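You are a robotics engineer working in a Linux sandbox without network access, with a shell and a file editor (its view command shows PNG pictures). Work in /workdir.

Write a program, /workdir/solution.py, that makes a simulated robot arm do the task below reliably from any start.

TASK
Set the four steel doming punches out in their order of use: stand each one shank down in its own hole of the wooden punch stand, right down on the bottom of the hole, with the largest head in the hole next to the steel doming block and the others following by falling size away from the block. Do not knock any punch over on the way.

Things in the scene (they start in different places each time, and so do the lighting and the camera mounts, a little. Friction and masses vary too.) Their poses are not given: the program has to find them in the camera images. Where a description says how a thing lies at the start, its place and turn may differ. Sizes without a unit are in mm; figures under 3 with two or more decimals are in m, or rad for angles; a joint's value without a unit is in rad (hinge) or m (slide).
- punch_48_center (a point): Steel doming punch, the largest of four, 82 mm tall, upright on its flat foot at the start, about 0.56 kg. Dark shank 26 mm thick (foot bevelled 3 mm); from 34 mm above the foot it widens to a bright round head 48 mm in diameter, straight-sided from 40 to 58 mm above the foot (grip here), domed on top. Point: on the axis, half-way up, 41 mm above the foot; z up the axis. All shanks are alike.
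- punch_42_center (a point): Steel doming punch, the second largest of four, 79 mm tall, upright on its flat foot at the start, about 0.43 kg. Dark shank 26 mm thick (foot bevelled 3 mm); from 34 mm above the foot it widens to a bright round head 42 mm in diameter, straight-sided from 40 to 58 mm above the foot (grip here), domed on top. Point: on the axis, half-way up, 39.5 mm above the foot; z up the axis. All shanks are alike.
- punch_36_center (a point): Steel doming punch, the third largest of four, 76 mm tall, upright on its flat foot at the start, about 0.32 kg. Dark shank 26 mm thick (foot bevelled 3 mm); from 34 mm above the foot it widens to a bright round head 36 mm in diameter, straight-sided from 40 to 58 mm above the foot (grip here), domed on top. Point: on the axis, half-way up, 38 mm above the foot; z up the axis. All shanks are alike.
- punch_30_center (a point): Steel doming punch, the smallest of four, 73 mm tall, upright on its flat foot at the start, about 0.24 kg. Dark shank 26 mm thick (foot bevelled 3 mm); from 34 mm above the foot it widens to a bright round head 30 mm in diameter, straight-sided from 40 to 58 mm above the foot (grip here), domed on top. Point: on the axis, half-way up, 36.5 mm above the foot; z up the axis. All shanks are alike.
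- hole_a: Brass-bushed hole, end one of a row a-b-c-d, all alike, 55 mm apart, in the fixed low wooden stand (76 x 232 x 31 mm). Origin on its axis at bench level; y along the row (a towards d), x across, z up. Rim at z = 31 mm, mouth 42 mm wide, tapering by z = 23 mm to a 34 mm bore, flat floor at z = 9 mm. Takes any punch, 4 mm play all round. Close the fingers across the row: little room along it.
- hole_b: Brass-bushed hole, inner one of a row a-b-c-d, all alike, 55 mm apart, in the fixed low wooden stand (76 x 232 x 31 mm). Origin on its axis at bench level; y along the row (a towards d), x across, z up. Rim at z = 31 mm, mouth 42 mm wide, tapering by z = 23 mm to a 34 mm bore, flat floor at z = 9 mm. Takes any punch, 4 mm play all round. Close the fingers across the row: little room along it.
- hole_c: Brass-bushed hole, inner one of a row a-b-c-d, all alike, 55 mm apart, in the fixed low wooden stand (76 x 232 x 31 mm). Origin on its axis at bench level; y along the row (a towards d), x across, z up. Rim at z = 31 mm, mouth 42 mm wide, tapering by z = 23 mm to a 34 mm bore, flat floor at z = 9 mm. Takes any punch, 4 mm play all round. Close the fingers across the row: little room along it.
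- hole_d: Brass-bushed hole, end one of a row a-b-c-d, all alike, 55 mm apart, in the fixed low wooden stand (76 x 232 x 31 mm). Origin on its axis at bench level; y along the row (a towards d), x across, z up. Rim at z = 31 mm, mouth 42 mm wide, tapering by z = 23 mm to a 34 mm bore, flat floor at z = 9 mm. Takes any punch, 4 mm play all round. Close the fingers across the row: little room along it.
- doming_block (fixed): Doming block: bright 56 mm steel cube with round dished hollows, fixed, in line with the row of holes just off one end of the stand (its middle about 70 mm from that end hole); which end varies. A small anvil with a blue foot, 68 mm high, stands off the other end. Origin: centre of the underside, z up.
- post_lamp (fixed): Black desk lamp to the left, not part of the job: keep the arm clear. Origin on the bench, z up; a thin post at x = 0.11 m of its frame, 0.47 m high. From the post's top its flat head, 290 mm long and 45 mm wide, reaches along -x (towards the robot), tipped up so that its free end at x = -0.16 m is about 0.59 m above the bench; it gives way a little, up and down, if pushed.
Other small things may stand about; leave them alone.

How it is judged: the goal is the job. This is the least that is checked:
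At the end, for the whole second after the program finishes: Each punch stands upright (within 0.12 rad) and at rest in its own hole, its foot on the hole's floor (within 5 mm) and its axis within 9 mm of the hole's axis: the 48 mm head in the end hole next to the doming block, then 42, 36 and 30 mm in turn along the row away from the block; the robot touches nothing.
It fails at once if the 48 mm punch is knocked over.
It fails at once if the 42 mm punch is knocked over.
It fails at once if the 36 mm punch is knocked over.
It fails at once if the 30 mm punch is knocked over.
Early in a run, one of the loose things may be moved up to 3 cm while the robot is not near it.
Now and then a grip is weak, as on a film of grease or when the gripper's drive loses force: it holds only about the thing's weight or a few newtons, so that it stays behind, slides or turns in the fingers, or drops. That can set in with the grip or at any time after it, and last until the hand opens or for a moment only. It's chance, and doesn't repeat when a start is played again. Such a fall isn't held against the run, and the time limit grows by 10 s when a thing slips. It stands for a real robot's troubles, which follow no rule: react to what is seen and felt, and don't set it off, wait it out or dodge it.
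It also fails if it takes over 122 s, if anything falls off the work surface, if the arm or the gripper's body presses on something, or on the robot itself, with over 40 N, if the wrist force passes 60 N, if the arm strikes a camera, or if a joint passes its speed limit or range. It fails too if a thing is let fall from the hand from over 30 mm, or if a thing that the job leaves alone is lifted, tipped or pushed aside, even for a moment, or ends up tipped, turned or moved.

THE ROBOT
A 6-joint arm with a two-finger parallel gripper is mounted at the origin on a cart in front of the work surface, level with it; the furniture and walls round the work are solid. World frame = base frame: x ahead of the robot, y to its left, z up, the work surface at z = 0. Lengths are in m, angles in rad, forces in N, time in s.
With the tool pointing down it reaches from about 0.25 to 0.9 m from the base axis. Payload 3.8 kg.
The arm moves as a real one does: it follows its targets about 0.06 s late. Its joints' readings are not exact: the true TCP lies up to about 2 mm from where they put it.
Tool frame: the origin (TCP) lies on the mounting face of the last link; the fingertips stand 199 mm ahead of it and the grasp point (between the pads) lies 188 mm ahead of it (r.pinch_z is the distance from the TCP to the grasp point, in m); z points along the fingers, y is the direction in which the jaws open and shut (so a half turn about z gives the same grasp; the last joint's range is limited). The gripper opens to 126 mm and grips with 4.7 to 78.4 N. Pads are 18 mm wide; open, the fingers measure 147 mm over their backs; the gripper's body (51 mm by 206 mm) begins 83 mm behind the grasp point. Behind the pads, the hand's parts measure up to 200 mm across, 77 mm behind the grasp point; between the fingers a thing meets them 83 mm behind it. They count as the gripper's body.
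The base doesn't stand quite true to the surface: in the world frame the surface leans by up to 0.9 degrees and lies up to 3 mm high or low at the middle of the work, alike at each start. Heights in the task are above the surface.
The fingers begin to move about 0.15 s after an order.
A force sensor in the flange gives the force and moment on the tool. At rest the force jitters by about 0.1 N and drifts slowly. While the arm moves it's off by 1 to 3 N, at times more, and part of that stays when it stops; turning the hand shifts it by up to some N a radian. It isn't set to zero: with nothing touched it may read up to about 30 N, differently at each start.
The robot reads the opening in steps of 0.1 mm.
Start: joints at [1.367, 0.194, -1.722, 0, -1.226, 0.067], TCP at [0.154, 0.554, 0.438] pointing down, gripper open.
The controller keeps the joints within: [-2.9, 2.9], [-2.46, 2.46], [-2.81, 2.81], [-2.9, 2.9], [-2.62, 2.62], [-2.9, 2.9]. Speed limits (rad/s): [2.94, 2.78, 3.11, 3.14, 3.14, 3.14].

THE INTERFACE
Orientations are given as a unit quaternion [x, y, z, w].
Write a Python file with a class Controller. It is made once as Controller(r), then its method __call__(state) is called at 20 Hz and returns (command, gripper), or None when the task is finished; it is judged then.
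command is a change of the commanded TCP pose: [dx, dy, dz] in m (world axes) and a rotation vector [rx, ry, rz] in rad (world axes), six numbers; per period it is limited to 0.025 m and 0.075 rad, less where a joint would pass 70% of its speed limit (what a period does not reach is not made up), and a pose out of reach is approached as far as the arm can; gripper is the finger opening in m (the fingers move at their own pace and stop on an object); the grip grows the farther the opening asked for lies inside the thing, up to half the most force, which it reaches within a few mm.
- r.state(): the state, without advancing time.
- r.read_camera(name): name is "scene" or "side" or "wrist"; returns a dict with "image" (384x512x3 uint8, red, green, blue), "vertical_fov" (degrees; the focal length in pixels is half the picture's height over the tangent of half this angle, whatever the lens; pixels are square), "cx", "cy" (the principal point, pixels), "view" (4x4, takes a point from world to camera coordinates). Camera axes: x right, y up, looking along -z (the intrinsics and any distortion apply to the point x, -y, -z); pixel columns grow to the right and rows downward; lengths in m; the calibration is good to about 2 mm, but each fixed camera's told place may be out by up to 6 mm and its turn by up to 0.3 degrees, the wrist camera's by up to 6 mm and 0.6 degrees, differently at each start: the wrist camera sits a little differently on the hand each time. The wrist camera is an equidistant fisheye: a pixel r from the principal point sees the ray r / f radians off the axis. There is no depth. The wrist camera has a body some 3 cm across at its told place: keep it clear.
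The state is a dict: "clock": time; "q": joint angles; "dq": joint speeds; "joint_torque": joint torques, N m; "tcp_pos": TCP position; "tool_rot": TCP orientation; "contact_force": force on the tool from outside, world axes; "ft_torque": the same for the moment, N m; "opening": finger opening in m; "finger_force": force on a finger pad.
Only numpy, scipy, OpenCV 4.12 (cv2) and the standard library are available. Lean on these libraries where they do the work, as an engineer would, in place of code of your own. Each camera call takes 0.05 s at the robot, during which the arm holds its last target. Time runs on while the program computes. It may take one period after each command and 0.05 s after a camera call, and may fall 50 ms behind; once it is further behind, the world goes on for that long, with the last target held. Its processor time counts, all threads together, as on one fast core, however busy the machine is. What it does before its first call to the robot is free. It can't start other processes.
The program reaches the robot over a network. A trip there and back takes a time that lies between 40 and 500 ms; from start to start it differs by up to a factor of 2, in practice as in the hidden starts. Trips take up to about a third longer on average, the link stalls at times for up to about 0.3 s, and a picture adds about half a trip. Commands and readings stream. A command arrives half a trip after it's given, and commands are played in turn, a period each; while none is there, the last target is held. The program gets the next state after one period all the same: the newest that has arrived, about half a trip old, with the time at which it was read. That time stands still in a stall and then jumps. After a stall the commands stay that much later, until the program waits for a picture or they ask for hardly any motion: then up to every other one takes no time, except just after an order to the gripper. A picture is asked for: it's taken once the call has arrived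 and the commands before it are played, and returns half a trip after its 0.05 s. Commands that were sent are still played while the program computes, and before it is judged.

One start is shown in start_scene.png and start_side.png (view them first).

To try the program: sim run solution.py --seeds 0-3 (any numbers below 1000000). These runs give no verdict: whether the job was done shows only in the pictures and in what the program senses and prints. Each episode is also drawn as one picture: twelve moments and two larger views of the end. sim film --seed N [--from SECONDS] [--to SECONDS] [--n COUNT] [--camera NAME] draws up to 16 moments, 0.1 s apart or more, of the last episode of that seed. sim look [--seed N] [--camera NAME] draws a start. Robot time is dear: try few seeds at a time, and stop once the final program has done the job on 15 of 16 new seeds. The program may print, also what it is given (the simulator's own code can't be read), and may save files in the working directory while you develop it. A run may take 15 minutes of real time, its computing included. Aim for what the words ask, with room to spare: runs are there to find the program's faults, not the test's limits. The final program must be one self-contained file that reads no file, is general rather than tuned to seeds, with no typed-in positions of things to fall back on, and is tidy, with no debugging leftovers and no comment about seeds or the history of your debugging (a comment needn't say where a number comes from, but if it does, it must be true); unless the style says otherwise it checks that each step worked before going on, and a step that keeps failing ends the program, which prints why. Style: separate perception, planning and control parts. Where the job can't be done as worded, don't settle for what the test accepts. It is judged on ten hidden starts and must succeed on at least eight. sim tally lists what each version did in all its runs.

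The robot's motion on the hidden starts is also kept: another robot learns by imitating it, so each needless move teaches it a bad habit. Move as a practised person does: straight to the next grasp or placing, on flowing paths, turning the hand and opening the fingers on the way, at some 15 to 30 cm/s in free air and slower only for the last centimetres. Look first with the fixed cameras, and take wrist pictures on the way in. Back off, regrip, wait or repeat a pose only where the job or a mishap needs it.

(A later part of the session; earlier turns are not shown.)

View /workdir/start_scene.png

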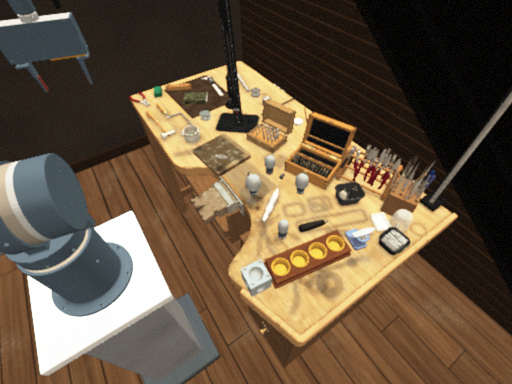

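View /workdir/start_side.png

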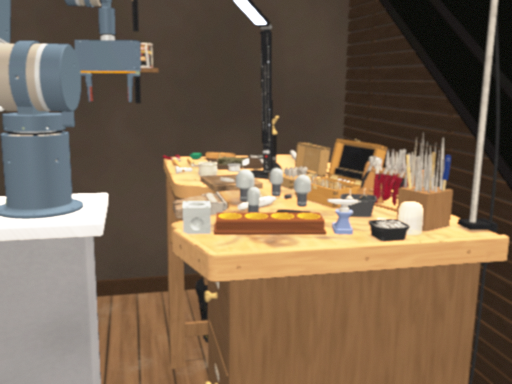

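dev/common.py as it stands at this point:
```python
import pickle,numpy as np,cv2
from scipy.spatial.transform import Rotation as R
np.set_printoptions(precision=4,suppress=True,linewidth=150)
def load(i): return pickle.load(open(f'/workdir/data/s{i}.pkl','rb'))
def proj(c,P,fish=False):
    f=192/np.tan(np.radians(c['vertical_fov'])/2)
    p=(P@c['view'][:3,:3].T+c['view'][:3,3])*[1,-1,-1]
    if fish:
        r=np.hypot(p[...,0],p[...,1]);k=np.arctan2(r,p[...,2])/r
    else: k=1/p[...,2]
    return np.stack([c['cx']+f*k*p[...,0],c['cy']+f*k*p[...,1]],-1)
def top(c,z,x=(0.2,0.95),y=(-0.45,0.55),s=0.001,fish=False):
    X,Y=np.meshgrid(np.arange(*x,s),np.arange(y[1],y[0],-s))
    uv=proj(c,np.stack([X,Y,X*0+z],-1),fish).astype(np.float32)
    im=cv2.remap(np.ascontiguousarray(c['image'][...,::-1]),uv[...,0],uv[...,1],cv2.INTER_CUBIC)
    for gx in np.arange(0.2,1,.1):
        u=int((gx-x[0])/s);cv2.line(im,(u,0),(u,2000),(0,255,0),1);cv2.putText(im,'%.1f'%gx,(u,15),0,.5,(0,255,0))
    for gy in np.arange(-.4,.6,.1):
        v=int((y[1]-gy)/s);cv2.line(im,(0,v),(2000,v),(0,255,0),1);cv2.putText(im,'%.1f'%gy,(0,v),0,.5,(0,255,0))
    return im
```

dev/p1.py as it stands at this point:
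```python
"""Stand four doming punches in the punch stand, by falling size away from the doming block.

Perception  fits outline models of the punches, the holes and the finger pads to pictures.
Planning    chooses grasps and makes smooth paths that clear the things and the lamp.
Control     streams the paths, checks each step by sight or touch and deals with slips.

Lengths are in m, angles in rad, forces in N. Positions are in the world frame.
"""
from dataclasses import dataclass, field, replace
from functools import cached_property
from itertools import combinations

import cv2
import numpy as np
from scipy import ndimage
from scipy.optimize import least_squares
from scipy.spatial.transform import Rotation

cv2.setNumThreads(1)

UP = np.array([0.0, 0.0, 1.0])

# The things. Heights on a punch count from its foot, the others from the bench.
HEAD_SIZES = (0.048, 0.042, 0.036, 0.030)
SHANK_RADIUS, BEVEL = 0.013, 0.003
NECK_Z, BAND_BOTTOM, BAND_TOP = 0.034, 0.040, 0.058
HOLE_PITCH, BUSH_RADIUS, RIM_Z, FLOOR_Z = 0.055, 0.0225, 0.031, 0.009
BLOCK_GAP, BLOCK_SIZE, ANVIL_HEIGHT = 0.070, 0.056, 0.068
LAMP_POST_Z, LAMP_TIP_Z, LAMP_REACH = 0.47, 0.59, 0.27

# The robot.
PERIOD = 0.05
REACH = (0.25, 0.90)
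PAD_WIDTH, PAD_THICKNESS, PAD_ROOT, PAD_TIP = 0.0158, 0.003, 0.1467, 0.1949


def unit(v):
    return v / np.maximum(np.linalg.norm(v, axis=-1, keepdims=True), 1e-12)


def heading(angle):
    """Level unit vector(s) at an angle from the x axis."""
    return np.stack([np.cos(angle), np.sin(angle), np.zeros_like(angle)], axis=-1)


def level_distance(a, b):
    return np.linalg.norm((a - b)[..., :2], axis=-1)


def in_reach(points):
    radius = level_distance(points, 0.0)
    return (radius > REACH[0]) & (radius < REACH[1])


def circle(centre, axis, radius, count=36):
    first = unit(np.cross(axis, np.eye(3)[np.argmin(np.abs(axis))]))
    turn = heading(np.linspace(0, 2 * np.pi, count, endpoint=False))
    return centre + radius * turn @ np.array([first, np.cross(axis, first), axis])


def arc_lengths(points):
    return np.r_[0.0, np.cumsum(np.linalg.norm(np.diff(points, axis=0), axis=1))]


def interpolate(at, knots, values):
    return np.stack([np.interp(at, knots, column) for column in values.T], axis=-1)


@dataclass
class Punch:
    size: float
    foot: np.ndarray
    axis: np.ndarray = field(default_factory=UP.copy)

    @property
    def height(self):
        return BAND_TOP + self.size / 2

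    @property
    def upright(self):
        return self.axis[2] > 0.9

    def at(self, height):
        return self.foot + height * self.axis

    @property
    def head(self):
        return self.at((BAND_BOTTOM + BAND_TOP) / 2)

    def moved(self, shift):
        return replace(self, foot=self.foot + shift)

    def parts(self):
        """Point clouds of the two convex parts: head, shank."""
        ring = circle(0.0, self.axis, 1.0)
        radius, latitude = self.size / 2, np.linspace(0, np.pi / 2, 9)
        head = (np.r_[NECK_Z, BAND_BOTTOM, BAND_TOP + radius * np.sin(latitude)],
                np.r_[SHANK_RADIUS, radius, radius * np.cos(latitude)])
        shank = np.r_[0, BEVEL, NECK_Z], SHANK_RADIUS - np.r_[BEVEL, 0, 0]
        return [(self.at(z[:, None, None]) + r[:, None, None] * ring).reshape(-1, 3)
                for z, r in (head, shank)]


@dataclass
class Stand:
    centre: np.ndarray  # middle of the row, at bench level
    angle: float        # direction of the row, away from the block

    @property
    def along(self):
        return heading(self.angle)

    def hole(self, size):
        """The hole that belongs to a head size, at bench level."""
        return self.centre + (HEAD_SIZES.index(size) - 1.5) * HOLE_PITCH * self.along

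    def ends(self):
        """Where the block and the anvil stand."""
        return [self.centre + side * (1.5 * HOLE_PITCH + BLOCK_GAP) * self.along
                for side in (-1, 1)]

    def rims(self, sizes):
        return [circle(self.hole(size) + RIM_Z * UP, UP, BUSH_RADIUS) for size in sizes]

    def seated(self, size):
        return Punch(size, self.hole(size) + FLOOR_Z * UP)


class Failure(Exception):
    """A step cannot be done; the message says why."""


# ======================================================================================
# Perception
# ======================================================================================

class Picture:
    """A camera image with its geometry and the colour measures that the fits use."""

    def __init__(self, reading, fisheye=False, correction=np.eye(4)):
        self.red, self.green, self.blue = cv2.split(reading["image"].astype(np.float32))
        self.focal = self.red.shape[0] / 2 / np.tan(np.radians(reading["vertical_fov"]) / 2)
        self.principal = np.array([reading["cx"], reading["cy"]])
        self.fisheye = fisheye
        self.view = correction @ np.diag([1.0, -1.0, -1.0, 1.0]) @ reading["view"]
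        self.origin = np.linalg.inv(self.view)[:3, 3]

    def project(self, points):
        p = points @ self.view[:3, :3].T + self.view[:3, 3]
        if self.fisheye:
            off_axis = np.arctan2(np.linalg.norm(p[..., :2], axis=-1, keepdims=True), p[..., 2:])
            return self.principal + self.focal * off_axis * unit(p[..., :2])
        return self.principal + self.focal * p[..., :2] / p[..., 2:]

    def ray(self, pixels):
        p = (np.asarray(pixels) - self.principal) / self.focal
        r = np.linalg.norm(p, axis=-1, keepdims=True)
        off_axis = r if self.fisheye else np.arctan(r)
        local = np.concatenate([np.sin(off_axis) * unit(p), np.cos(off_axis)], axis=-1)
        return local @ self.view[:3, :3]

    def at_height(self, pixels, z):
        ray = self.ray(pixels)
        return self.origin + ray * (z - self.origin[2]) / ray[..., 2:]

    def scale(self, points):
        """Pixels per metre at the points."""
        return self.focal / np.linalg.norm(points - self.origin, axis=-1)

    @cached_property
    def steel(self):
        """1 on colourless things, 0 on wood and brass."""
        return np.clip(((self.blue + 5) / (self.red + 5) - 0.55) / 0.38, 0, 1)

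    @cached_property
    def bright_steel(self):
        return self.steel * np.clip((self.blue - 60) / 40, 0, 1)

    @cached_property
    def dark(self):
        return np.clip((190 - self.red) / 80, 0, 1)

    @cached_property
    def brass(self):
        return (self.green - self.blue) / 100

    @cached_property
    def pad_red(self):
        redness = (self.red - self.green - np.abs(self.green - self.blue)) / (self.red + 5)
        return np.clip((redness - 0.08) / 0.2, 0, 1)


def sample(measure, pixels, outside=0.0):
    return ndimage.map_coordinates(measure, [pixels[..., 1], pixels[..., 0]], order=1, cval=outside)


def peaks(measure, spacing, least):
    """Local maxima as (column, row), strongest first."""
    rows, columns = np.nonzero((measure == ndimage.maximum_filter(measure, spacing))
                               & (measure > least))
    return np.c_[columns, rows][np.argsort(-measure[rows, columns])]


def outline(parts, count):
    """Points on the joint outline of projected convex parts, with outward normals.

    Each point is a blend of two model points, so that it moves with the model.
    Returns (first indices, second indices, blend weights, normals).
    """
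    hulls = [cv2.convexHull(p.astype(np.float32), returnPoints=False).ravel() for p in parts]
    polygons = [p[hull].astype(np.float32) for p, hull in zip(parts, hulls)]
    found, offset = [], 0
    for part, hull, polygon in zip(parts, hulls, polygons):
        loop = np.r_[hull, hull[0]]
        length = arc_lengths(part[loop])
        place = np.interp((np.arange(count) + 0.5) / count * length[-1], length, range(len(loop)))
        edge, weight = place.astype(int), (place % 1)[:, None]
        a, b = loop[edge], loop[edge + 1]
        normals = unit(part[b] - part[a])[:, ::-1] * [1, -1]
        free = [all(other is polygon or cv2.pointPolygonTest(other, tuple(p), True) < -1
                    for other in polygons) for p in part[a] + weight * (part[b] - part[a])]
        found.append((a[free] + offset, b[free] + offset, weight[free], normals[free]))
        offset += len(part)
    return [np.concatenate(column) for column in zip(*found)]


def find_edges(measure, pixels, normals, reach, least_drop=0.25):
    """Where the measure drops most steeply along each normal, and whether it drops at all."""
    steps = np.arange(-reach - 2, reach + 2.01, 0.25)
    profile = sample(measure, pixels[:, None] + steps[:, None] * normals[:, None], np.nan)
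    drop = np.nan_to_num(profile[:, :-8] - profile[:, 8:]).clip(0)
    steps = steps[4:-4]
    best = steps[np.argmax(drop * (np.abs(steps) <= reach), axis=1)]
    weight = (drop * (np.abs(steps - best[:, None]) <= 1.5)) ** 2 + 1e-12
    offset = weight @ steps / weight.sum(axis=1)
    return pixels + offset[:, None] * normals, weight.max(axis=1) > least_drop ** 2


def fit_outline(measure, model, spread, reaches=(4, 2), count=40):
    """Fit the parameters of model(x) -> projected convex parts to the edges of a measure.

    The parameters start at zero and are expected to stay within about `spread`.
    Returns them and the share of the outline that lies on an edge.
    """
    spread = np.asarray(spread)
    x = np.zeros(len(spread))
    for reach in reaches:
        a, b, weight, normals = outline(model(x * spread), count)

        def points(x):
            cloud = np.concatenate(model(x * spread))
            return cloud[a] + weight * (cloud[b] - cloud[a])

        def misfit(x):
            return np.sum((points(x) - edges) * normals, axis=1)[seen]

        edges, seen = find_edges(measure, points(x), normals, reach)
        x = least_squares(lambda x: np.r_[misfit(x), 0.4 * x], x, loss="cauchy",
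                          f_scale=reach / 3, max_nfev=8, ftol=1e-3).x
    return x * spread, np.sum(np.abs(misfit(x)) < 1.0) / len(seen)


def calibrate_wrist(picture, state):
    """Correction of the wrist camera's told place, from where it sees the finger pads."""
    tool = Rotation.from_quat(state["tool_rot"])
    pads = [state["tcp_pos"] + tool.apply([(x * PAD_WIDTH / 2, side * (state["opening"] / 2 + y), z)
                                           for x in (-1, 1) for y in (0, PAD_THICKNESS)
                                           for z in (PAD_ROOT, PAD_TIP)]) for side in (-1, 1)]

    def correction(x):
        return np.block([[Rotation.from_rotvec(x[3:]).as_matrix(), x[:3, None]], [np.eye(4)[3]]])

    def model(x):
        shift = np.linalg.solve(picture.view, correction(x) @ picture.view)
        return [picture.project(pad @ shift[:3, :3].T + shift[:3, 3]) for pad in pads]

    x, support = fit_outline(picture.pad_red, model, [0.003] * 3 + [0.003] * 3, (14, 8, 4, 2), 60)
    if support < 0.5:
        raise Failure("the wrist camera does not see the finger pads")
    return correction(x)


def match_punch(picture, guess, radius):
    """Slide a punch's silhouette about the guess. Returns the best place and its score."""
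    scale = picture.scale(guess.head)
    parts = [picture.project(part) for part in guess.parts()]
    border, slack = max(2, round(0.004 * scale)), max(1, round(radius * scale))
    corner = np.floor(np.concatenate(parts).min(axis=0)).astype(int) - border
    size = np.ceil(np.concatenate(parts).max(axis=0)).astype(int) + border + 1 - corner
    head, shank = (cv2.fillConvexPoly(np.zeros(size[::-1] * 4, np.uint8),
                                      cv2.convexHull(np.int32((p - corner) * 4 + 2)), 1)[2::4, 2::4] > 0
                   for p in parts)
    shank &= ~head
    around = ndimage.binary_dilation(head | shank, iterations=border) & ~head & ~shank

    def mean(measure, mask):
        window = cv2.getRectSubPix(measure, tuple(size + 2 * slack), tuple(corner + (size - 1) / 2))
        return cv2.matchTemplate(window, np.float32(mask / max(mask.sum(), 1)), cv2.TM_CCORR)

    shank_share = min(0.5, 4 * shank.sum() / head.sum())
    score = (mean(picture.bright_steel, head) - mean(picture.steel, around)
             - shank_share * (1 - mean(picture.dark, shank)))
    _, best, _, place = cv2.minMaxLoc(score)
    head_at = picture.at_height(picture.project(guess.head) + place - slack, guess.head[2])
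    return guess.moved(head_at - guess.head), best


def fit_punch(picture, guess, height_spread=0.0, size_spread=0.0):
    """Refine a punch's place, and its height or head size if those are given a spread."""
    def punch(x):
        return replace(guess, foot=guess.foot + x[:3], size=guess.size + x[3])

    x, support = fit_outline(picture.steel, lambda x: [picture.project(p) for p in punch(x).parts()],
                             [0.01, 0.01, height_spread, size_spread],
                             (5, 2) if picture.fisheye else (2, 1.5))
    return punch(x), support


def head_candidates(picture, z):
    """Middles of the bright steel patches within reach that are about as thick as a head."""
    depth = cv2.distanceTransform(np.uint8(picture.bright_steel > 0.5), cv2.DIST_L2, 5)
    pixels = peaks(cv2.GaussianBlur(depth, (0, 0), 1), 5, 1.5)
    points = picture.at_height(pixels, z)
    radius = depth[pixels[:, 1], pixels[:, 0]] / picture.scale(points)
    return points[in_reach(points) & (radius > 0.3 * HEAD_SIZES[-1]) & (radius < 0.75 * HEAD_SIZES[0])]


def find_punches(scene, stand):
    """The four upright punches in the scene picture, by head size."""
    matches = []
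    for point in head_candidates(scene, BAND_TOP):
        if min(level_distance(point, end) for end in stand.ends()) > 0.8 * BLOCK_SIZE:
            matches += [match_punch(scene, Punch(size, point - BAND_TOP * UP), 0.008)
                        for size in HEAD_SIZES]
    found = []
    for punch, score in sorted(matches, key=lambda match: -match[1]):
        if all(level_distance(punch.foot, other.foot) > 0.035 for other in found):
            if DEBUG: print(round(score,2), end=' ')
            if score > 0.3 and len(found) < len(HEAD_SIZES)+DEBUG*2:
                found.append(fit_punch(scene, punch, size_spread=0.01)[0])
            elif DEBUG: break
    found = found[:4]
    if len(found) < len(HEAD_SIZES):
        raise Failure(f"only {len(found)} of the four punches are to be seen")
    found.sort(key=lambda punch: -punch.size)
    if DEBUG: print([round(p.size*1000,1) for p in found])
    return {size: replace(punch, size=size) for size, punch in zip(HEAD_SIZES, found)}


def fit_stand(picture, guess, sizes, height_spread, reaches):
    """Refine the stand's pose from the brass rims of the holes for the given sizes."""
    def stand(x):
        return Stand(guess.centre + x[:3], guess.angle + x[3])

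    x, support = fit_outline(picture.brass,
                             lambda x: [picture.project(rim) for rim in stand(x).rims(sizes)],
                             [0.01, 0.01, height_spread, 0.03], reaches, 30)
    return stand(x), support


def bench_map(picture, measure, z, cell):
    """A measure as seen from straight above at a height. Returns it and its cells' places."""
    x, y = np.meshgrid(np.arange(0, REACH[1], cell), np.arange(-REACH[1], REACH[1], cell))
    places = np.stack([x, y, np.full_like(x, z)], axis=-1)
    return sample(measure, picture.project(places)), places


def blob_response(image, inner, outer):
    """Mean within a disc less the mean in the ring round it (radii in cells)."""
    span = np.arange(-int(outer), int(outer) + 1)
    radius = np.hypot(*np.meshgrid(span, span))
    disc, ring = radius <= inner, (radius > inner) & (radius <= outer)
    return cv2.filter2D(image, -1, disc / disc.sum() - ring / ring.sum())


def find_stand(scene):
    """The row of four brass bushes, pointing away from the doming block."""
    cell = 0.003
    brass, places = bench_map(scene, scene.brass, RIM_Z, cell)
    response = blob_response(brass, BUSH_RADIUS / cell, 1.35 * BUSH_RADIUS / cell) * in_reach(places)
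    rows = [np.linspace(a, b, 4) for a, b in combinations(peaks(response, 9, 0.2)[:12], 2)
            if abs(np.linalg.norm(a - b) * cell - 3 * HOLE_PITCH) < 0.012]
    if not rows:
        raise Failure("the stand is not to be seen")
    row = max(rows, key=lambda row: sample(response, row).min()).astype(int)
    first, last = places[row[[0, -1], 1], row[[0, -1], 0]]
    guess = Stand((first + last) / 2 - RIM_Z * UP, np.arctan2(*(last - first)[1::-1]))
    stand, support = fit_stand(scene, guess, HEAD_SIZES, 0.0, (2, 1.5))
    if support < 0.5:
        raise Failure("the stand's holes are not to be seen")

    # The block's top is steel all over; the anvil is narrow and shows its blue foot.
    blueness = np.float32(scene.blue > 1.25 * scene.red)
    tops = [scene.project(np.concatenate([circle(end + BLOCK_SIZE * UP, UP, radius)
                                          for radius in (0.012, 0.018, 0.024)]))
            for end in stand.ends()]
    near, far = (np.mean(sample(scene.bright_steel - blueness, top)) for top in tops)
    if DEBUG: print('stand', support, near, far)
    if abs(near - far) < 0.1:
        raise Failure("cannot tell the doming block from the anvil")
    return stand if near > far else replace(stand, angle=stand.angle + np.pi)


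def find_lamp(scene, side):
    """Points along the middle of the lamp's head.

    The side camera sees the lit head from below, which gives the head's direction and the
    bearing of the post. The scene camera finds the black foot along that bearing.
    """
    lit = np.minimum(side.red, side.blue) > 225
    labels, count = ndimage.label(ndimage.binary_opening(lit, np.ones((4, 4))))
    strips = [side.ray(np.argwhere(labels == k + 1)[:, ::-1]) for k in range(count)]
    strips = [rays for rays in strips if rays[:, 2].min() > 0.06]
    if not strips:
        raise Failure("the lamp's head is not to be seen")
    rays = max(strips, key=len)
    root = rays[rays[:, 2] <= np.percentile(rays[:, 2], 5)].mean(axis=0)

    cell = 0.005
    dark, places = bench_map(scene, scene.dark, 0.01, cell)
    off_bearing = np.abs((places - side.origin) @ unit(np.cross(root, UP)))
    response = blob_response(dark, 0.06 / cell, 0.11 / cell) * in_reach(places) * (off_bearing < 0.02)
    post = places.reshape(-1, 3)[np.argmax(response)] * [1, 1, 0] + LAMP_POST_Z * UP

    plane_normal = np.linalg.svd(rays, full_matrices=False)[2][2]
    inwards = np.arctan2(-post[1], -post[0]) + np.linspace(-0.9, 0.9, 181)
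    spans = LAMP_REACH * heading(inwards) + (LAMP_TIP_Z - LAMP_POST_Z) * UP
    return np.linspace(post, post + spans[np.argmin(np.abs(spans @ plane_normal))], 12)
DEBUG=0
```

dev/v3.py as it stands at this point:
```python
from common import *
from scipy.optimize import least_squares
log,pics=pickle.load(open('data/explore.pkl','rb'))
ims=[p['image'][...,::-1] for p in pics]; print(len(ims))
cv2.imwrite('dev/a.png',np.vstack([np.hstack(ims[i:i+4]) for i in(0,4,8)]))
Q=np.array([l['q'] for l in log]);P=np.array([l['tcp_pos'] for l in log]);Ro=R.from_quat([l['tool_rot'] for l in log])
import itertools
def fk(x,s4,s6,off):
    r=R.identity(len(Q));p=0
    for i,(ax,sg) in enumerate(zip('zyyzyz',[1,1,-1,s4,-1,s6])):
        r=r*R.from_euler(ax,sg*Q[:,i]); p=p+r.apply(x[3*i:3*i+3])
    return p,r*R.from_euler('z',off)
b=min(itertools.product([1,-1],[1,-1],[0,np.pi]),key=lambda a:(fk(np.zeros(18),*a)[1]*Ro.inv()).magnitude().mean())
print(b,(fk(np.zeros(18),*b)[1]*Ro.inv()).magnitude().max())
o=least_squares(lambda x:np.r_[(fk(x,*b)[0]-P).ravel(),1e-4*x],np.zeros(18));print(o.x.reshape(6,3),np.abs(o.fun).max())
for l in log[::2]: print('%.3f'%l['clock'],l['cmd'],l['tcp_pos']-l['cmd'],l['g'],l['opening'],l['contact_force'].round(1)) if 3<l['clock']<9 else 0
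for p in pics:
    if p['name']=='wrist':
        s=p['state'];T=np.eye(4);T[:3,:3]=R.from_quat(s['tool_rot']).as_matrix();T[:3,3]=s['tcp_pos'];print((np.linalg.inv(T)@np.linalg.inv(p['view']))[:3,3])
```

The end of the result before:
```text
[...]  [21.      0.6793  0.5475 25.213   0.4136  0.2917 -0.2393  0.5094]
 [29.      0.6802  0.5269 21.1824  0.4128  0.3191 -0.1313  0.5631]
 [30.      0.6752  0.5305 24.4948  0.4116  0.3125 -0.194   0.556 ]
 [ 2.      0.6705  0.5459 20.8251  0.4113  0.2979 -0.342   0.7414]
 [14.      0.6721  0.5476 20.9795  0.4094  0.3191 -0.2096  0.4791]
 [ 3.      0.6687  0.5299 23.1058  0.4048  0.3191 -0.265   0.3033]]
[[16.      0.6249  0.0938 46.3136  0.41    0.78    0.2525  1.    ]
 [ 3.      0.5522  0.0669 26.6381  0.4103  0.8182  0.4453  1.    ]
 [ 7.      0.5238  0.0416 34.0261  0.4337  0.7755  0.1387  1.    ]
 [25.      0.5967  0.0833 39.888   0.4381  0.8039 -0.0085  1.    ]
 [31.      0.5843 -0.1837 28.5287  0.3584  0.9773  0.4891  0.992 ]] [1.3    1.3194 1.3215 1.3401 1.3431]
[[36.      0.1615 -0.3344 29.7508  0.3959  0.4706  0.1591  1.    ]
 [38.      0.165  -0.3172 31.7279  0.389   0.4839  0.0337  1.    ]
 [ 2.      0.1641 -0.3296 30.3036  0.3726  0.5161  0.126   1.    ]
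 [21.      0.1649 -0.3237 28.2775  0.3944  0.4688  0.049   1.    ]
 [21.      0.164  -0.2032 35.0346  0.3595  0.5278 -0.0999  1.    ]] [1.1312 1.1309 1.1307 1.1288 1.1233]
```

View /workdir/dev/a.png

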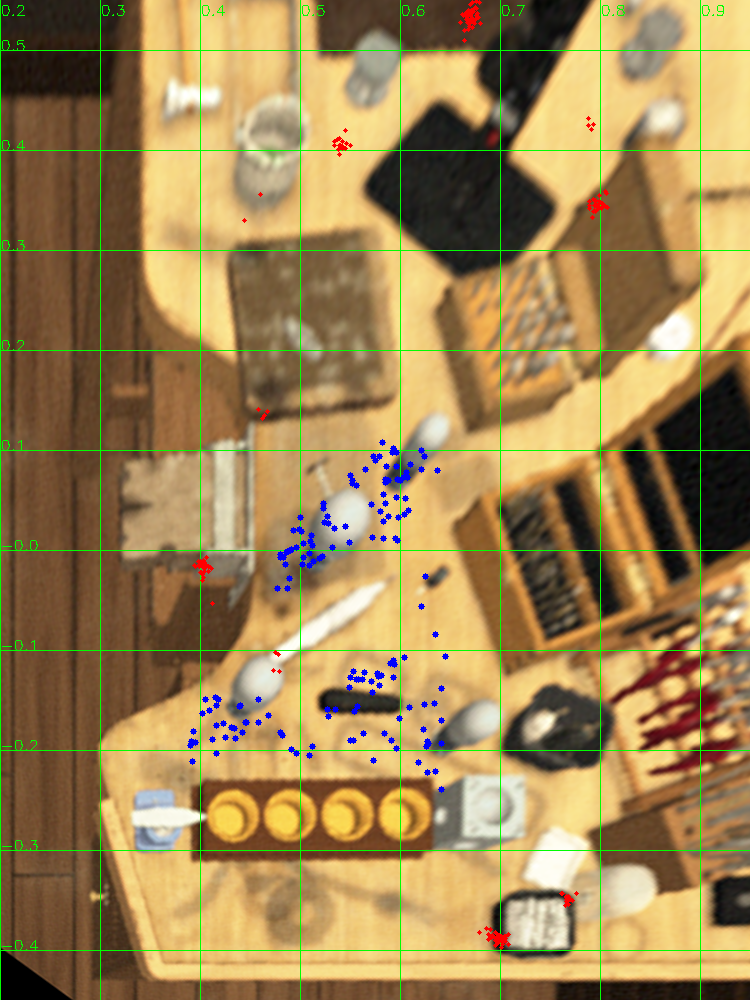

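```bash
cd /workdir; python3 - <<'E'
import re
s=open('dev/p1.py').read()
a=s.index('def find_punches');b=s.index('def fit_stand')
s=s[:a]+'''def find_punches(scene, side, stand):
    """The four upright punches in the fixed cameras' pictures, by head size."""
    steel_from_side = cv2.dilate(cv2.blur(side.bright_steel, (5, 9)), np.ones((7, 7)))
    rated = []
    for point in head_candidates(scene, BAND_TOP):
        if min(level_distance(point, end) for end in stand.ends()) < 0.8 * BLOCK_SIZE:
            continue
        punch, score = max((match_punch(scene, Punch(size, point - BAND_TOP * UP), 0.008)
                            for size in HEAD_SIZES), key=lambda match: match[1])
        if score > 0.15 and sample(steel_from_side, side.project(punch.at(BAND_TOP)[None])) > 0.7:
            punch, support = fit_punch(scene, punch, size_spread=0.01)
            rated.append((punch, score + support))
    found = []
    for punch, rating in sorted(rated, key=lambda match: -match[1]):
        if rating > 0.9 and all(level_distance(punch.foot, p.foot) > 0.035 for p in found):
            found.append(punch)
    if len(found) < len(HEAD_SIZES):
        raise Failure(f"only {len(found)} of the four punches are to be seen")
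    found = sorted(found[:len(HEAD_SIZES)], key=lambda punch: -punch.size)
    return {size: replace(punch, size=size) for size, punch in zip(HEAD_SIZES, found)}


'''+s[b:]
s=re.sub(r'.*DEBUG.*\n','',s)
s=s.replace('''    if support < 0.5:
        raise Failure("the stand's holes''','''    if support < 0.35:
        raise Failure("the stand's holes''')
open('dev/p1.py','w').write(s)
E
cat > dev/t4.py <<'E'
from common import *
import p1,time
from p1 import *
log,pics=pickle.load(open('data/explore.pkl','rb'))
d=load(1);C=calibrate_wrist(Picture(d['wrist'],True),d['state']);sc=Picture(d['scene']);st=find_stand(sc);P=find_punches(sc,Picture(d['side']),st)
for sz,p in P.items():
  print(p)
  for k,c in enumerate(pics):
    if c['name']!='wrist':continue
    t=time.time();w=Picture(c,True,C);q,s=match_punch(w,p,.04)
    if s>.3:
        a,su=fit_punch(w,q);t=time.time()-t;b,_=fit_punch(w,q,.005);e,_=fit_punch(w,q,0,.005)
        print('  ',k,round(s,2),round(su,2),a.foot*1e3,b.foot*1e3,round(e.size*1e3,1),round(t,3))
for r in (.0215,.022,.0225,.023,.0235):
  p1.BUSH_RADIUS=r
  for k in(0,8,9,11):
    w=Picture(pics[k],True,C);print(r,k,fit_stand(w,st,HEAD_SIZES,.005,(10,5,2,2)))
cv2.imwrite('dev/a.png',np.hstack([cv2.resize(np.clip(m*170,0,255).astype(np.uint8),None,fx=2,fy=2) for w in [Picture(pics[9],True,C)] for m in (w.brass,w.steel)]))
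E
python3 dev/t4.py
```

View /workdir/dev/a.png

```text
Punch(size=0.048, foot=array([ 0.5138, -0.0116,  0.    ]), axis=array([0., 0., 1.]))
   0 0.53 0.95 [510.7868 -12.2855   0.    ] [510.7467 -12.2152   0.5529] 48.1 0.016
   1 0.62 1.0 [509.7948 -12.3662   0.    ] [510.456  -12.1394   1.8309] 48.4 0.015
   2 0.61 1.0 [509.8012 -12.3771   0.    ] [510.3674 -12.2067   1.5202] 48.3 0.014
   9 0.52 0.98 [501.8985 -29.3552   0.    ] [501.9912 -30.046    1.3415] 48.4 0.015
   10 0.54 0.95 [501.7603 -31.5178   0.    ] [501.7959 -31.7108   0.5886] 48.1 0.013
Punch(size=0.042, foot=array([ 0.4395, -0.1568,  0.    ]), axis=array([0., 0., 1.]))
   0 0.53 1.0 [ 435.0436 -157.9147    0.    ] [ 434.5712 -159.3693   -2.0904] 41.8 0.014
   9 0.71 1.0 [ 435.1922 -157.5817    0.    ] [ 434.9774 -157.6267   -0.5581] 41.9 0.014
Punch(size=0.036, foot=array([ 0.6415, -0.1937, -0.    ]), axis=array([0., 0., 1.]))
   7 0.58 1.0 [ 637.363  -194.3949   -0.    ] [ 636.7997 -194.5251   -1.5135] 35.7 0.014
   8 0.62 1.0 [ 637.7758 -193.9747   -0.    ] [ 637.3292 -193.3715   -2.3932] 35.7 0.015
   10 0.5 1.0 [ 638.4428 -195.9102   -0.    ] [ 639.3195 -196.4392   -2.2603] 35.6 0.012
   11 0.61 1.0 [ 637.3548 -193.5958   -0.    ] [ 638.2173 -193.4813   -2.3871] 35.6 0.014
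Punch(size=0.03, foot=array([0.5975, 0.0705, 0.    ]), axis=array([0., 0., 1.]))
   0 0.39 0.67 [593.2977  68.0897   0.    ] [594.0669  68.528   -2.7235] 29.6 0.016
   1 0.67 1.0 [592.107   68.1852   0.    ] [592.0783  68.5645  -1.5966] 29.8 0.016
   2 0.67 1.0 [592.0383  68.2134   0.    ] [591.9907  68.6208  -1.6622] 29.8 0.017
   4 0.58 0.98 [590.841   67.2707   0.    ] [590.9694  67.2985   0.3559] 30.1 0.015
   7 0.69 1.0 [589.8849  72.2845   0.    ] [590.4849  71.1749   1.1093] 30.3 0.012
   9 0.66 1.0 [593.5715  70.4593   0.    ] [593.9179  71.4396  -1.1521] 29.9 0.014
   10 0.59 1.0 [592.8697  68.0649   0.    ] [593.8851  70.82    -4.2414] 29.3 0.014
0.0215 0 (Stand(centre=array([ 0.5017, -0.2624,  0.0081]), angle=np.float64(3.1517648533614944)), np.float64(0.5666666666666667))
0.0215 8 (Stand(centre=array([ 0.5097, -0.2729,  0.0145]), angle=np.float64(3.1638713567685457)), np.float64(0.24166666666666667))
0.0215 9 (Stand(centre=array([ 0.5033, -0.2673,  0.0076]), angle=np.float64(3.148213036150171)), np.float64(0.35))
0.0215 11 (Stand(centre=array([ 0.5001, -0.2684,  0.0189]), angle=np.float64(3.15084525015904)), np.float64(0.24166666666666667))
0.022 0 (Stand(centre=array([ 0.502 , -0.2645,  0.0061]), angle=np.float64(3.151855274748584)), np.float64(0.6583333333333333))
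0.022 8 (Stand(centre=array([ 0.5084, -0.2731,  0.0116]), angle=np.float64(3.1630623940619715)), np.float64(0.25833333333333336))
0.022 9 (Stand(centre=array([ 0.5029, -0.2687,  0.0059]), angle=np.float64(3.1486160319536327)), np.float64(0.44166666666666665))
0.022 11 (Stand(centre=array([ 0.5004, -0.2692,  0.0154]), angle=np.float64(3.1527796415247455)), np.float64(0.26666666666666666))
0.0225 0 (Stand(centre=array([ 0.502 , -0.2665,  0.0043]), angle=np.float64(3.1519852468992444)), np.float64(0.7666666666666667))
0.0225 8 (Stand(centre=array([ 0.5072, -0.273 ,  0.0091]), angle=np.float64(3.158551732283853)), np.float64(0.2916666666666667))
0.0225 9 (Stand(centre=array([ 0.5029, -0.2698,  0.0045]), angle=np.float64(3.14925612609103)), np.float64(0.5166666666666667))
0.0225 11 (Stand(centre=array([ 0.5008, -0.27  ,  0.0116]), angle=np.float64(3.1529807361968216)), np.float64(0.325))
0.023 0 (Stand(centre=array([ 0.5021, -0.2687,  0.0024]), angle=np.float64(3.1519130619735343)), np.float64(0.8916666666666667))
0.023 8 (Stand(centre=array([ 0.5059, -0.2729,  0.0066]), angle=np.float64(3.154494072349876)), np.float64(0.36666666666666664))
0.023 9 (Stand(centre=array([ 0.5028, -0.2709,  0.0029]), angle=np.float64(3.149324948598329)), np.float64(0.7))
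0.023 11 (Stand(centre=array([ 0.5012, -0.2708,  0.0078]), angle=np.float64(3.153433318986998)), np.float64(0.4166666666666667))
0.0235 0 (Stand(centre=array([ 0.5022, -0.2708,  0.0005]), angle=np.float64(3.1511366628960182)), np.float64(1.0))
0.0235 8 (Stand(centre=array([ 0.5045, -0.2729,  0.0038]), angle=np.float64(3.15167308733949)), np.float64(0.44166666666666665))
0.0235 9 (Stand(centre=array([ 0.5027, -0.272 ,  0.0011]), angle=np.float64(3.14843452987416)), np.float64(0.975))
0.0235 11 (Stand(centre=array([ 0.5016, -0.2716,  0.0037]), angle=np.float64(3.154058099493157)), np.float64(0.5416666666666666))
```

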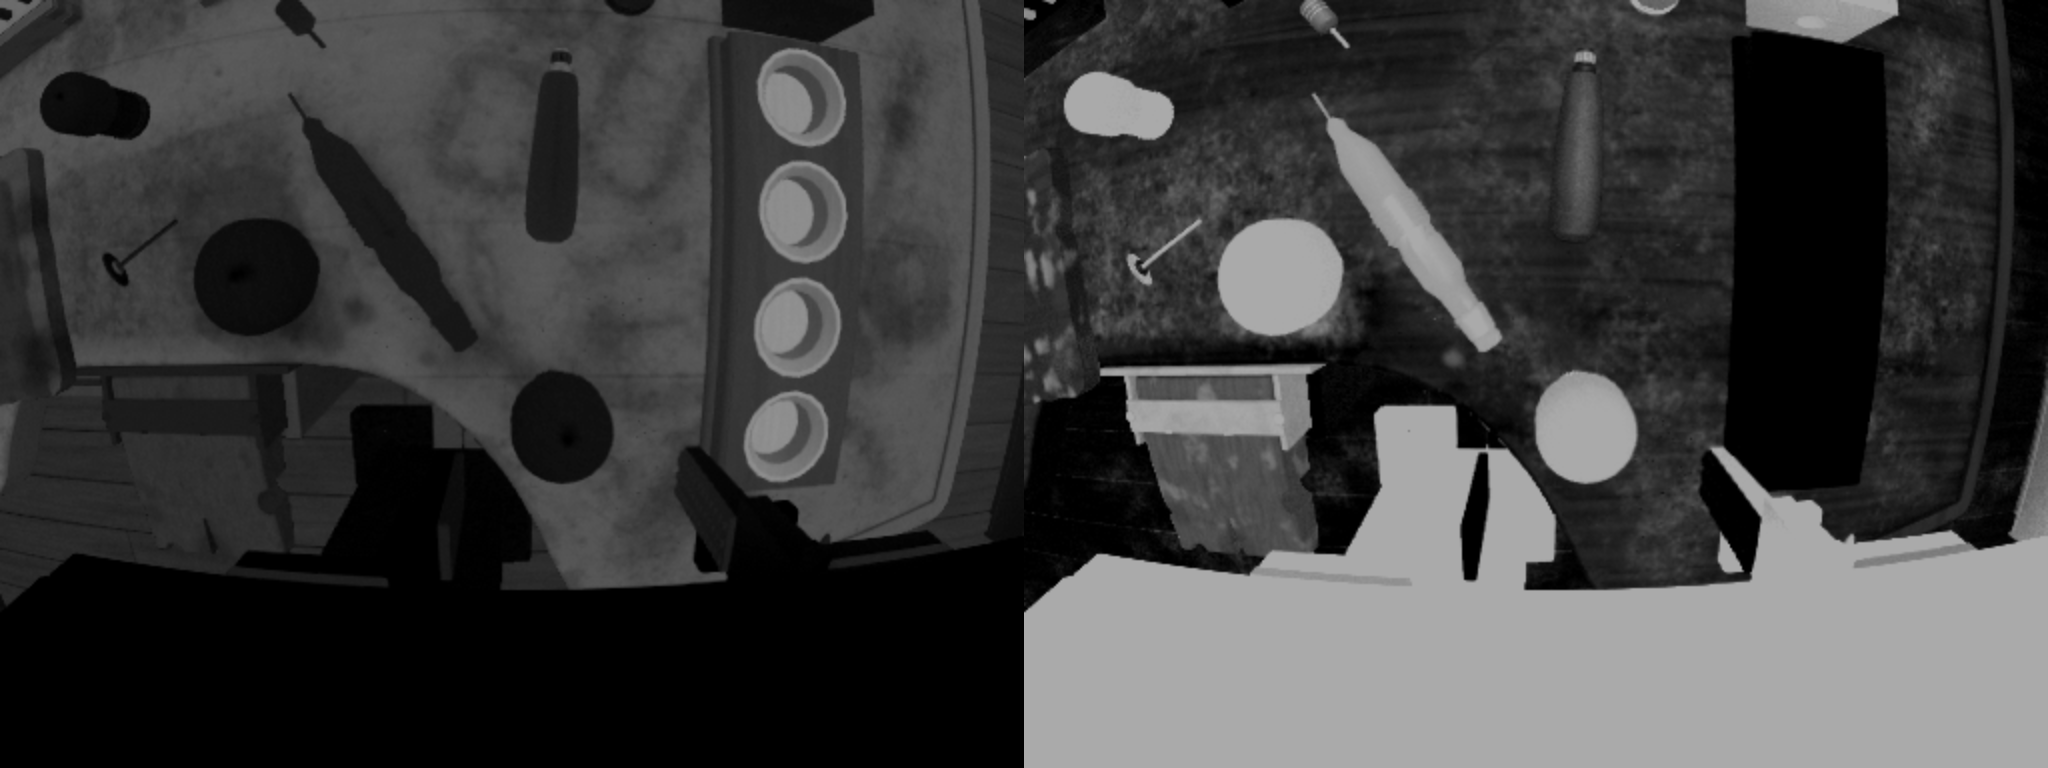

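```bash
cd /workdir; python3 - <<'E'
s=open('dev/p1.py').read()
s=s.replace("0.055, 0.0225,","0.055, 0.024,").replace("(self.green - self.blue) / 100","(self.green - self.blue) / 60").replace("1.35 * BUSH_RADIUS","1.3 * BUSH_RADIUS").replace("peaks(response, 9, 0.2)","peaks(response, 9, 0.25)").replace("off_bearing < 0.02","off_bearing < 0.04")
s=s.replace("""PAD_WIDTH, PAD_TH""","""PINCH, FINGERTIP = 0.1877, 0.199
SHOULDER_Z, UPPER_ARM, FOREARM, LAST_LINK = 0.3096, 0.4598, 0.5156, 0.1486
ARM_OFFSET, WRIST_OFFSET, ARM_RADIUS = 0.0153, 0.054, 0.06
JOINT_RANGE = np.array([2.9, 2.46, 2.81, 2.9, 2.62, 2.9])
PAD_WIDTH, PAD_TH""").replace("0.1467, 0.1949","0.1467, 0.1949  # the red part")
s=s.replace("LAMP_POST_Z, LAMP_TIP_Z, LAMP_REACH = 0.47, 0.59, 0.27","STAND_WIDTH, STAND_LENGTH = 0.076, 0.232\nLAMP_POST_Z, LAMP_TIP_Z, LAMP_REACH, LAMP_WIDTH = 0.47, 0.59, 0.27, 0.045")
open('dev/p1.py','w').write(s)
E
cat > dev/p2.py <<'E'


# ======================================================================================
# Planning
#
# A pose is (x, y, z, yaw, lean) of the grasp point. The jaws always close along a level
# line; lean tips the fingers about that line, from straight down towards the yaw heading.
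# ======================================================================================

GRIP_Z = 0.046          # grasp point above the foot: the pads cover the head's whole band
JAW_PLAY = 0.024        # opening beyond the head size, going in
RELEASE_PLAY = 0.020    # the same, letting go
SQUEEZE = 0.008         # opening asked for inside the head
LEAN = 0.26             # usual lean: the wrist camera then looks straight down
HOVER = 0.032           # grasp point above a punch's top, for the picture on the way in
CLUTTER_Z = 0.045       # allowance for the small things that lie about the bench
HEADROOM = 0.020        # gap kept above whatever is passed over
LAMP_GAP = 0.020
SPEED, ACCELERATION, JOINT_SPEED = 0.27, 0.9, 1.3
POSE_METRIC = np.array([1, 1, 1, 0.25, 0.35])  # m of path that a unit of each coordinate counts for


def at_level(pose, z):
    return np.r_[pose[:2], z, pose[3:]]


def orientation(poses):
    yaw, lean = poses[..., 3], poses[..., 4]
    return Rotation.from_euler("ZYX", np.stack([yaw, -lean, np.full_like(yaw, np.pi)], axis=-1))


def flange(poses):
    return poses[..., :3] - PINCH * orientation(poses).apply(UP)


def pose_of(state):
    tool = Rotation.from_quat(state["tool_rot"])
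    yaw, pitch, _ = tool.as_euler("ZYX")
    return np.r_[state["tcp_pos"] + PINCH * tool.apply(UP), yaw, -pitch]


def carried(punch, before, after):
    """Where a held punch ends up when the hand goes from one pose to another."""
    turn = orientation(after) * orientation(before).inv()
    return Punch(punch.size, after[:3] + turn.apply(punch.foot - before[:3]), turn.apply(punch.axis))


def arm_postures(poses):
    """Inverse kinematics, elbow up. Returns joint angles and the elbow-to-flange chains."""
    tool = orientation(poses).as_matrix()
    tcp = flange(poses)
    wrist = tcp - LAST_LINK * tool[:, :, 2]
    forearm_end = wrist
    for _ in range(12):  # the wrist's sideways offset leaves no closed form
        reach = np.sqrt(np.maximum(level_distance(forearm_end, 0.0) ** 2 - ARM_OFFSET ** 2, 0))
        rise = forearm_end[:, 2] - SHOULDER_Z
        q1 = np.arctan2(forearm_end[:, 1], forearm_end[:, 0]) - np.arctan2(ARM_OFFSET, reach)
        bend = np.arccos(np.clip((reach ** 2 + rise ** 2 - UPPER_ARM ** 2 - FOREARM ** 2)
                                 / (2 * UPPER_ARM * FOREARM), -1, 1))
        q2 = np.arctan2(reach, rise) - np.arctan2(FOREARM * np.sin(bend),
                                                  UPPER_ARM + FOREARM * np.cos(bend))
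        forearm = Rotation.from_euler("ZY", np.c_[q1, q2 + bend]).as_matrix()
        wrist_axis = unit(np.cross(forearm[:, :, 2], tool[:, :, 2]))
        forearm_end = wrist + WRIST_OFFSET * wrist_axis
    hand = forearm.transpose(0, 2, 1) @ tool
    joints = np.c_[q1, q2, -bend, np.arctan2(hand[:, 1, 2], hand[:, 0, 2]),
                   -np.arccos(np.clip(hand[:, 2, 2], -1, 1)), np.arctan2(-hand[:, 2, 1], hand[:, 2, 0])]
    return joints, np.stack([forearm_end - FOREARM * forearm[:, :, 2], forearm_end, wrist, tcp], axis=1)


def arm_room(poses, lamp):
    """The arm's gap to the lamp at each pose; negative too near a joint limit or a singularity."""
    joints, chain = arm_postures(poses)
    start, link = chain[:, :-1, None], np.diff(chain, axis=1)[:, :, None]
    share = np.sum((lamp - start) * link, axis=-1) / np.sum(link ** 2, axis=-1)
    distance = np.linalg.norm(start + share.clip(0, 1)[..., None] * link - lamp, axis=-1)
    workable = (np.all(np.abs(joints) < JOINT_RANGE - 0.1, axis=1)
                & (joints[:, 2] < -0.4) & (joints[:, 4] < -0.3))
    return np.where(workable, distance.min(axis=(1, 2)) - ARM_RADIUS - LAMP_WIDTH / 2, -1.0)
E
cat dev/p1.py dev/p2.py > dev/sol.py
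cat > dev/t5.py <<'E'
from common import *
from sol import *
log,pics=pickle.load(open('data/explore.pkl','rb'))
for l in log[0:110:20]: print(arm_postures(pose_of(l)[None])[0][0]-l['q'])
L=np.array([find_lamp(Picture(load(i)['scene']),Picture(load(i)['side'])) for i in range(40)])
print(L[:,0].mean(0),L[:,0].std(0),L[:,-1].mean(0),L[:,-1].min(0),L[:,-1].max(0));lamp=L.mean(0)
for xy in((.62,.1),(.58,.11),(.6,.13),(.55,.07),(.5,.03),(.6,.04),(.39,-.2)):
    print(xy,[ (arm_room(np.array([[*xy,z,yaw,l] for l in(0,.26,.44,.6)]),lamp)*1e3).round() for z,yaw in((.046,0),(.14,0),(.14,.5))])
r=arm_room(np.array([pose_of(l) for l in log]),lamp)
for l,x in zip(log,r):
    if x<.02: print(l['clock'],x.round(3),l['joint_torque'].round(1))
ims=[]
for k in(5,6,12):
    c=pics[k];p=Picture(c);im=cv2.resize(c['image'][...,::-1],None,fx=2,fy=2);ch=arm_postures(pose_of(c['state'])[None])[1][0]
    for x in np.r_[np.linspace(ch[0],ch[1],6),ch[2:]]: cv2.circle(im,tuple(np.int32(p.project(x)*2)),int(p.scale(x)*.12),(0,255,0))
    for x in lamp: cv2.circle(im,tuple(np.int32(p.project(x)*2)),int(p.scale(x)*.045),(0,0,255))
    ims.append(im)
cv2.imwrite('dev/a.png',np.hstack(ims[:2]))
E
python3 dev/t5.py
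```

View /workdir/dev/a.png

```text
[0.0001 0.0002 0.0001 0.0001 0.0001 0.0001]
[-0.      0.0002  0.0001  0.0003  0.0002 -0.0001]
[ 0.0006  0.0003  0.     -0.0005  0.0002  0.0009]
[ 0.0004  0.0003  0.     -0.0002  0.0003  0.0005]
[ 0.0003  0.0003  0.0001 -0.0003  0.0002  0.0005]
[ 0.0002  0.0003  0.0001 -0.0001  0.0001  0.0002]
[0.6339 0.3531 0.47  ] [0.0074 0.0072 0.    ] [0.44   0.1654 0.59  ] [0.4269 0.1427 0.59  ] [0.4655 0.1821 0.59  ]
(0.62, 0.1) [array([   -6.,    30., -1000., -1000.]), array([  -30.,    -9.,    35., -1000.]), array([-30.,   5.,  37.,  70.])]
(0.58, 0.11) [array([    1.,    49., -1000., -1000.]), array([  -34.,     6.,    58., -1000.]), array([-34.,   9.,  46.,  80.])]
(0.6, 0.13) [array([  -12.,    35., -1000., -1000.]), array([  -48.,    -8.,    44., -1000.]), array([-48.,  -7.,  29.,  62.])]
(0.55, 0.07) [array([   27.,    75., -1000., -1000.]), array([   -5.,    32.,    82., -1000.]), array([ -5.,  40.,  79., 116.])]
(0.5, 0.03) [array([   64.,   115., -1000., -1000.]), array([   31.,    70.,   119., -1000.]), array([ 31.,  81., 122., 164.])]
(0.6, 0.04) [array([   29.,    59., -1000., -1000.]), array([   12.,    28.,    62., -1000.]), array([ 12.,  49.,  82., 118.])]
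(0.39, -0.2) [array([230., 265., 295., 329.]), array([224., 258., 288., 318.]), array([224., 278., 315., 343.])]
4.9417 0.013 [ 13.8 -12.7  29.   -2.3  -3.    0.6]
4.9917 0.005 [  8.8 -26.9  23.6  -2.3  -3.1   0.6]
5.0417 -0.001 [  3.8 -41.5  17.4  -2.3  -3.1   0.5]
5.4333 -0.008 [ 18.2 -35.9  12.6  -2.8  -2.8   0.5]
5.4833 -0.008 [ 10.1 -33.9  12.5  -2.9  -2.8   0.3]
5.5333 -0.008 [-17.4 -30.4  13.3  -3.   -2.8  -0.6]
5.5833 -0.007 [-38.8 -24.8  15.2  -3.   -2.8  -0.5]
5.6333 -0.005 [-44.2 -16.6  18.6  -3.1  -2.8  -0.6]
5.6833 -0.001 [-42.9  -6.1  23.9  -3.1  -2.8  -0.6]
5.7333 0.005 [-39.7  -3.2  31.7  -3.2  -2.9  -0.6]
5.7833 0.012 [-33.   -6.5  35.8  -3.1  -2.7  -0.6]
5.8333 0.02 [-31.2  -8.   36.3  -3.1  -2.7  -0.6]
```

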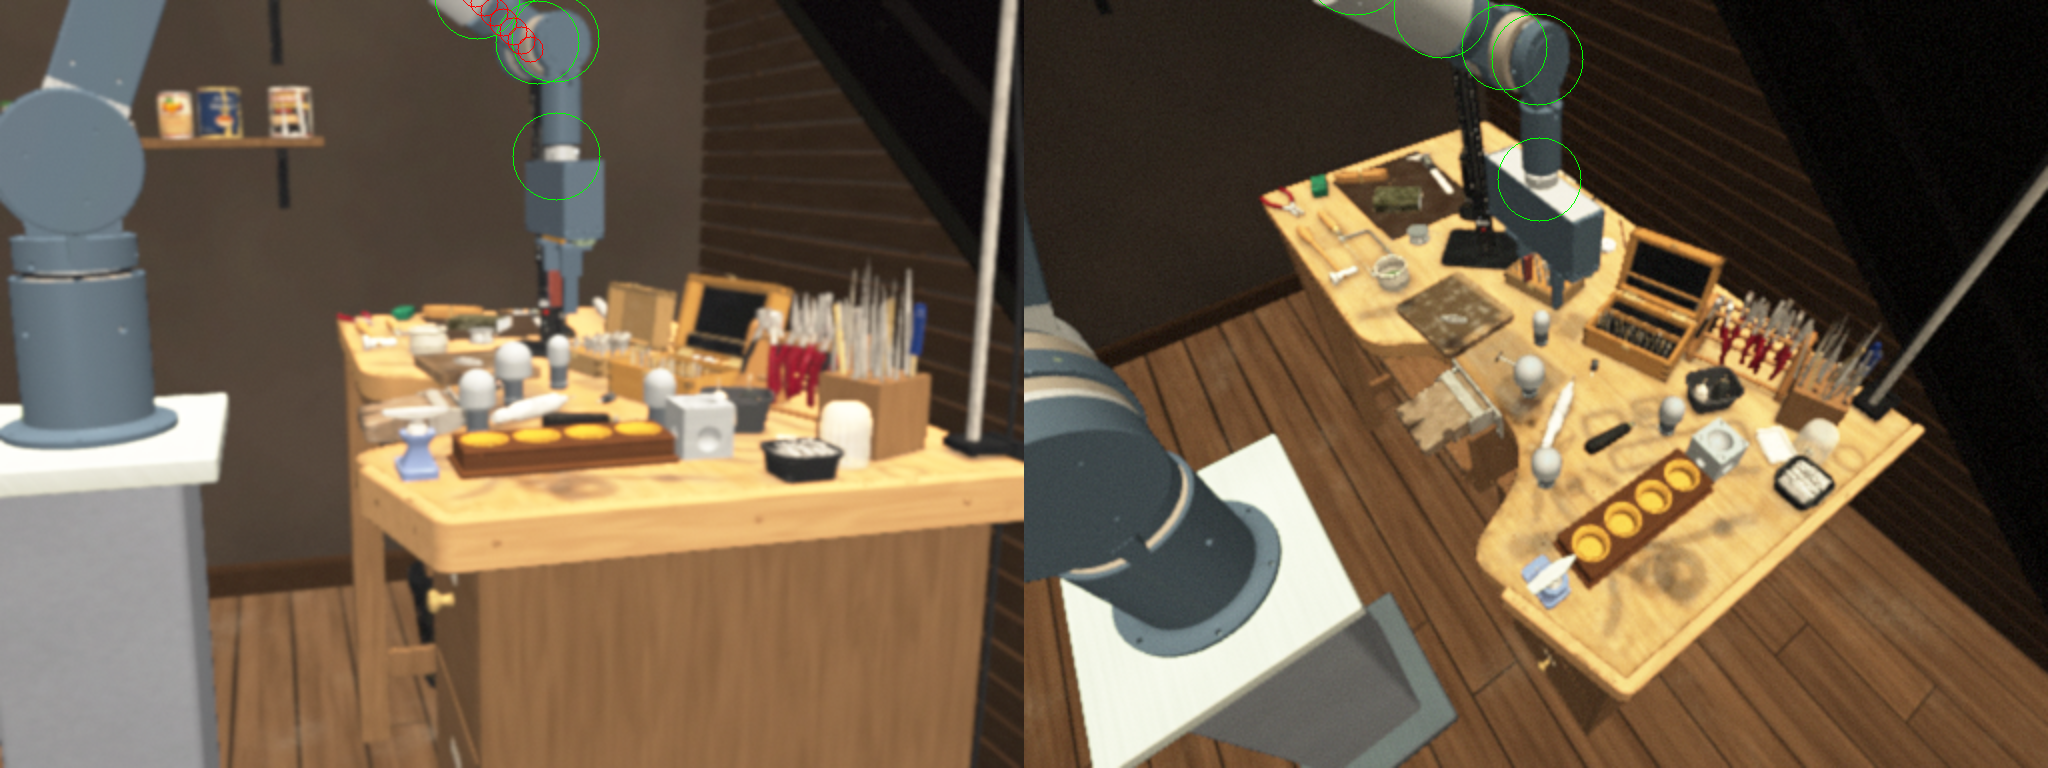

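```bash
cd /workdir; python3 - <<'E'
s=open('dev/p1.py').read()
a=s.index("    root = rays[");
s=s[:a]+'''    root = rays[rays[:, 2] <= np.percentile(rays[:, 2], 5)].mean(axis=0)
    sideways = unit(np.cross(root, UP))

    cell = 0.005
    dark, places = bench_map(scene, np.clip(1 - scene.red / 150, 0, 1), 0.01, cell)
    on_bearing = np.abs((places - side.origin) @ sideways) < 0.04
    response = blob_response(dark, 0.07 / cell, 0.11 / cell) * in_reach(places) * on_bearing
    foot = places[response > 0.8 * response.max()].mean(axis=0)

    plane_normal = np.linalg.svd(rays, full_matrices=False)[2][2]
    inwards = np.arctan2(-foot[1], -foot[0]) + np.linspace(-0.9, 0.9, 181)
    spans = LAMP_REACH * heading(inwards) + (LAMP_TIP_Z - LAMP_POST_Z) * UP
    span = spans[np.argmin(np.abs(spans @ plane_normal))]
    post = np.r_[foot[:2], LAMP_POST_Z]
    post -= sideways * ((post + LAMP_UNLIT * unit(span) - side.origin) @ sideways)
    return np.linspace(post, post + span, 12)
'''
s=s.replace("0.27, 0.045\n","0.27, 0.045\nLAMP_UNLIT = 0.035  # length of the head's dark part, next to the post\n")
open('dev/p1.py','w').write(s)
E
cat dev/p1.py dev/p2.py > dev/sol.py
cat > dev/t6.py <<'E'
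from common import *
from sol import *
log,pics=pickle.load(open('data/explore.pkl','rb'))
d=load(1);C=calibrate_wrist(Picture(d['wrist'],True),d['state']);w=Picture(pics[4],True,C)
print(w.at_height(np.array([(78,143),(187,255),(85,452),(95,298),(82,265),(85,335)])/2,.012))
L=np.array([find_lamp(Picture(load(i)['scene']),Picture(load(i)['side'])) for i in range(40)])
print(L[:,0].mean(0),L[:,0].std(0),L[:,-1].mean(0),L[:,-1].min(0),L[:,-1].max(0));lamp=L.mean(0)
s=Picture(d['side']);r=s.ray(np.array([270.5,30]));print(s.origin+r*(.345-s.origin[1])/r[1])
for xy in((.62,.1),(.58,.11),(.6,.13),(.55,.07),(.5,.03),(.6,.04)):
    print(xy,[ (arm_room(np.array([[*xy,z,yaw,l] for l in(0,.2,.35,.5)]),lamp)*1e3).round() for z,yaw in((.046,.6),(.125,.6),(.046,1.1),(.125,1.1))])
E
python3 dev/t6.py
```

```text
[[0.7436 0.3329 0.012 ]
 [0.672  0.2569 0.012 ]
 [0.5606 0.353  0.012 ]
 [0.6536 0.3242 0.012 ]
 [0.6732 0.3325 0.012 ]
 [0.6329 0.3357 0.012 ]]
[0.638  0.3477 0.47  ] [0.005  0.0057 0.    ] [0.444  0.1601 0.59  ] [0.4334 0.1467 0.59  ] [0.4547 0.1739 0.59  ]
[0.6485 0.345  0.4533]
(0.62, 0.1) [array([-8., 22., 48., 76.]), array([-31.,  -1.,  26.,  57.]), array([-8., 26., 57., 91.]), array([-31.,   9.,  44.,  81.])]
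(0.58, 0.11) [array([-0., 33., 60., 88.]), array([-31.,   3.,  33.,  65.]), array([-0., 30., 60., 95.]), array([-31.,   7.,  42.,  81.])]
(0.6, 0.13) [array([-13.,  18.,  44.,  70.]), array([-44., -13.,  16.,  47.]), array([-13.,  15.,  44.,  77.]), array([-44.,  -9.,  25.,  63.])]
(0.55, 0.07) [array([ 25.,  61.,  90., 121.]), array([ -3.,  34.,  65., 100.]), array([ 25.,  60.,  93., 128.]), array([ -3.,  39.,  76., 116.])]
(0.5, 0.03) [array([ 63., 102., 132., 167.]), array([ 34.,  74., 108., 146.]), array([ 63., 100., 134., 170.]), array([ 34.,  79., 118., 159.])]
(0.6, 0.04) [array([ 26.,  59.,  86., 118.]), array([  9.,  41.,  70., 102.]), array([ 26.,  65.,  98., 134.]), array([  9.,  53.,  89., 126.])]
```

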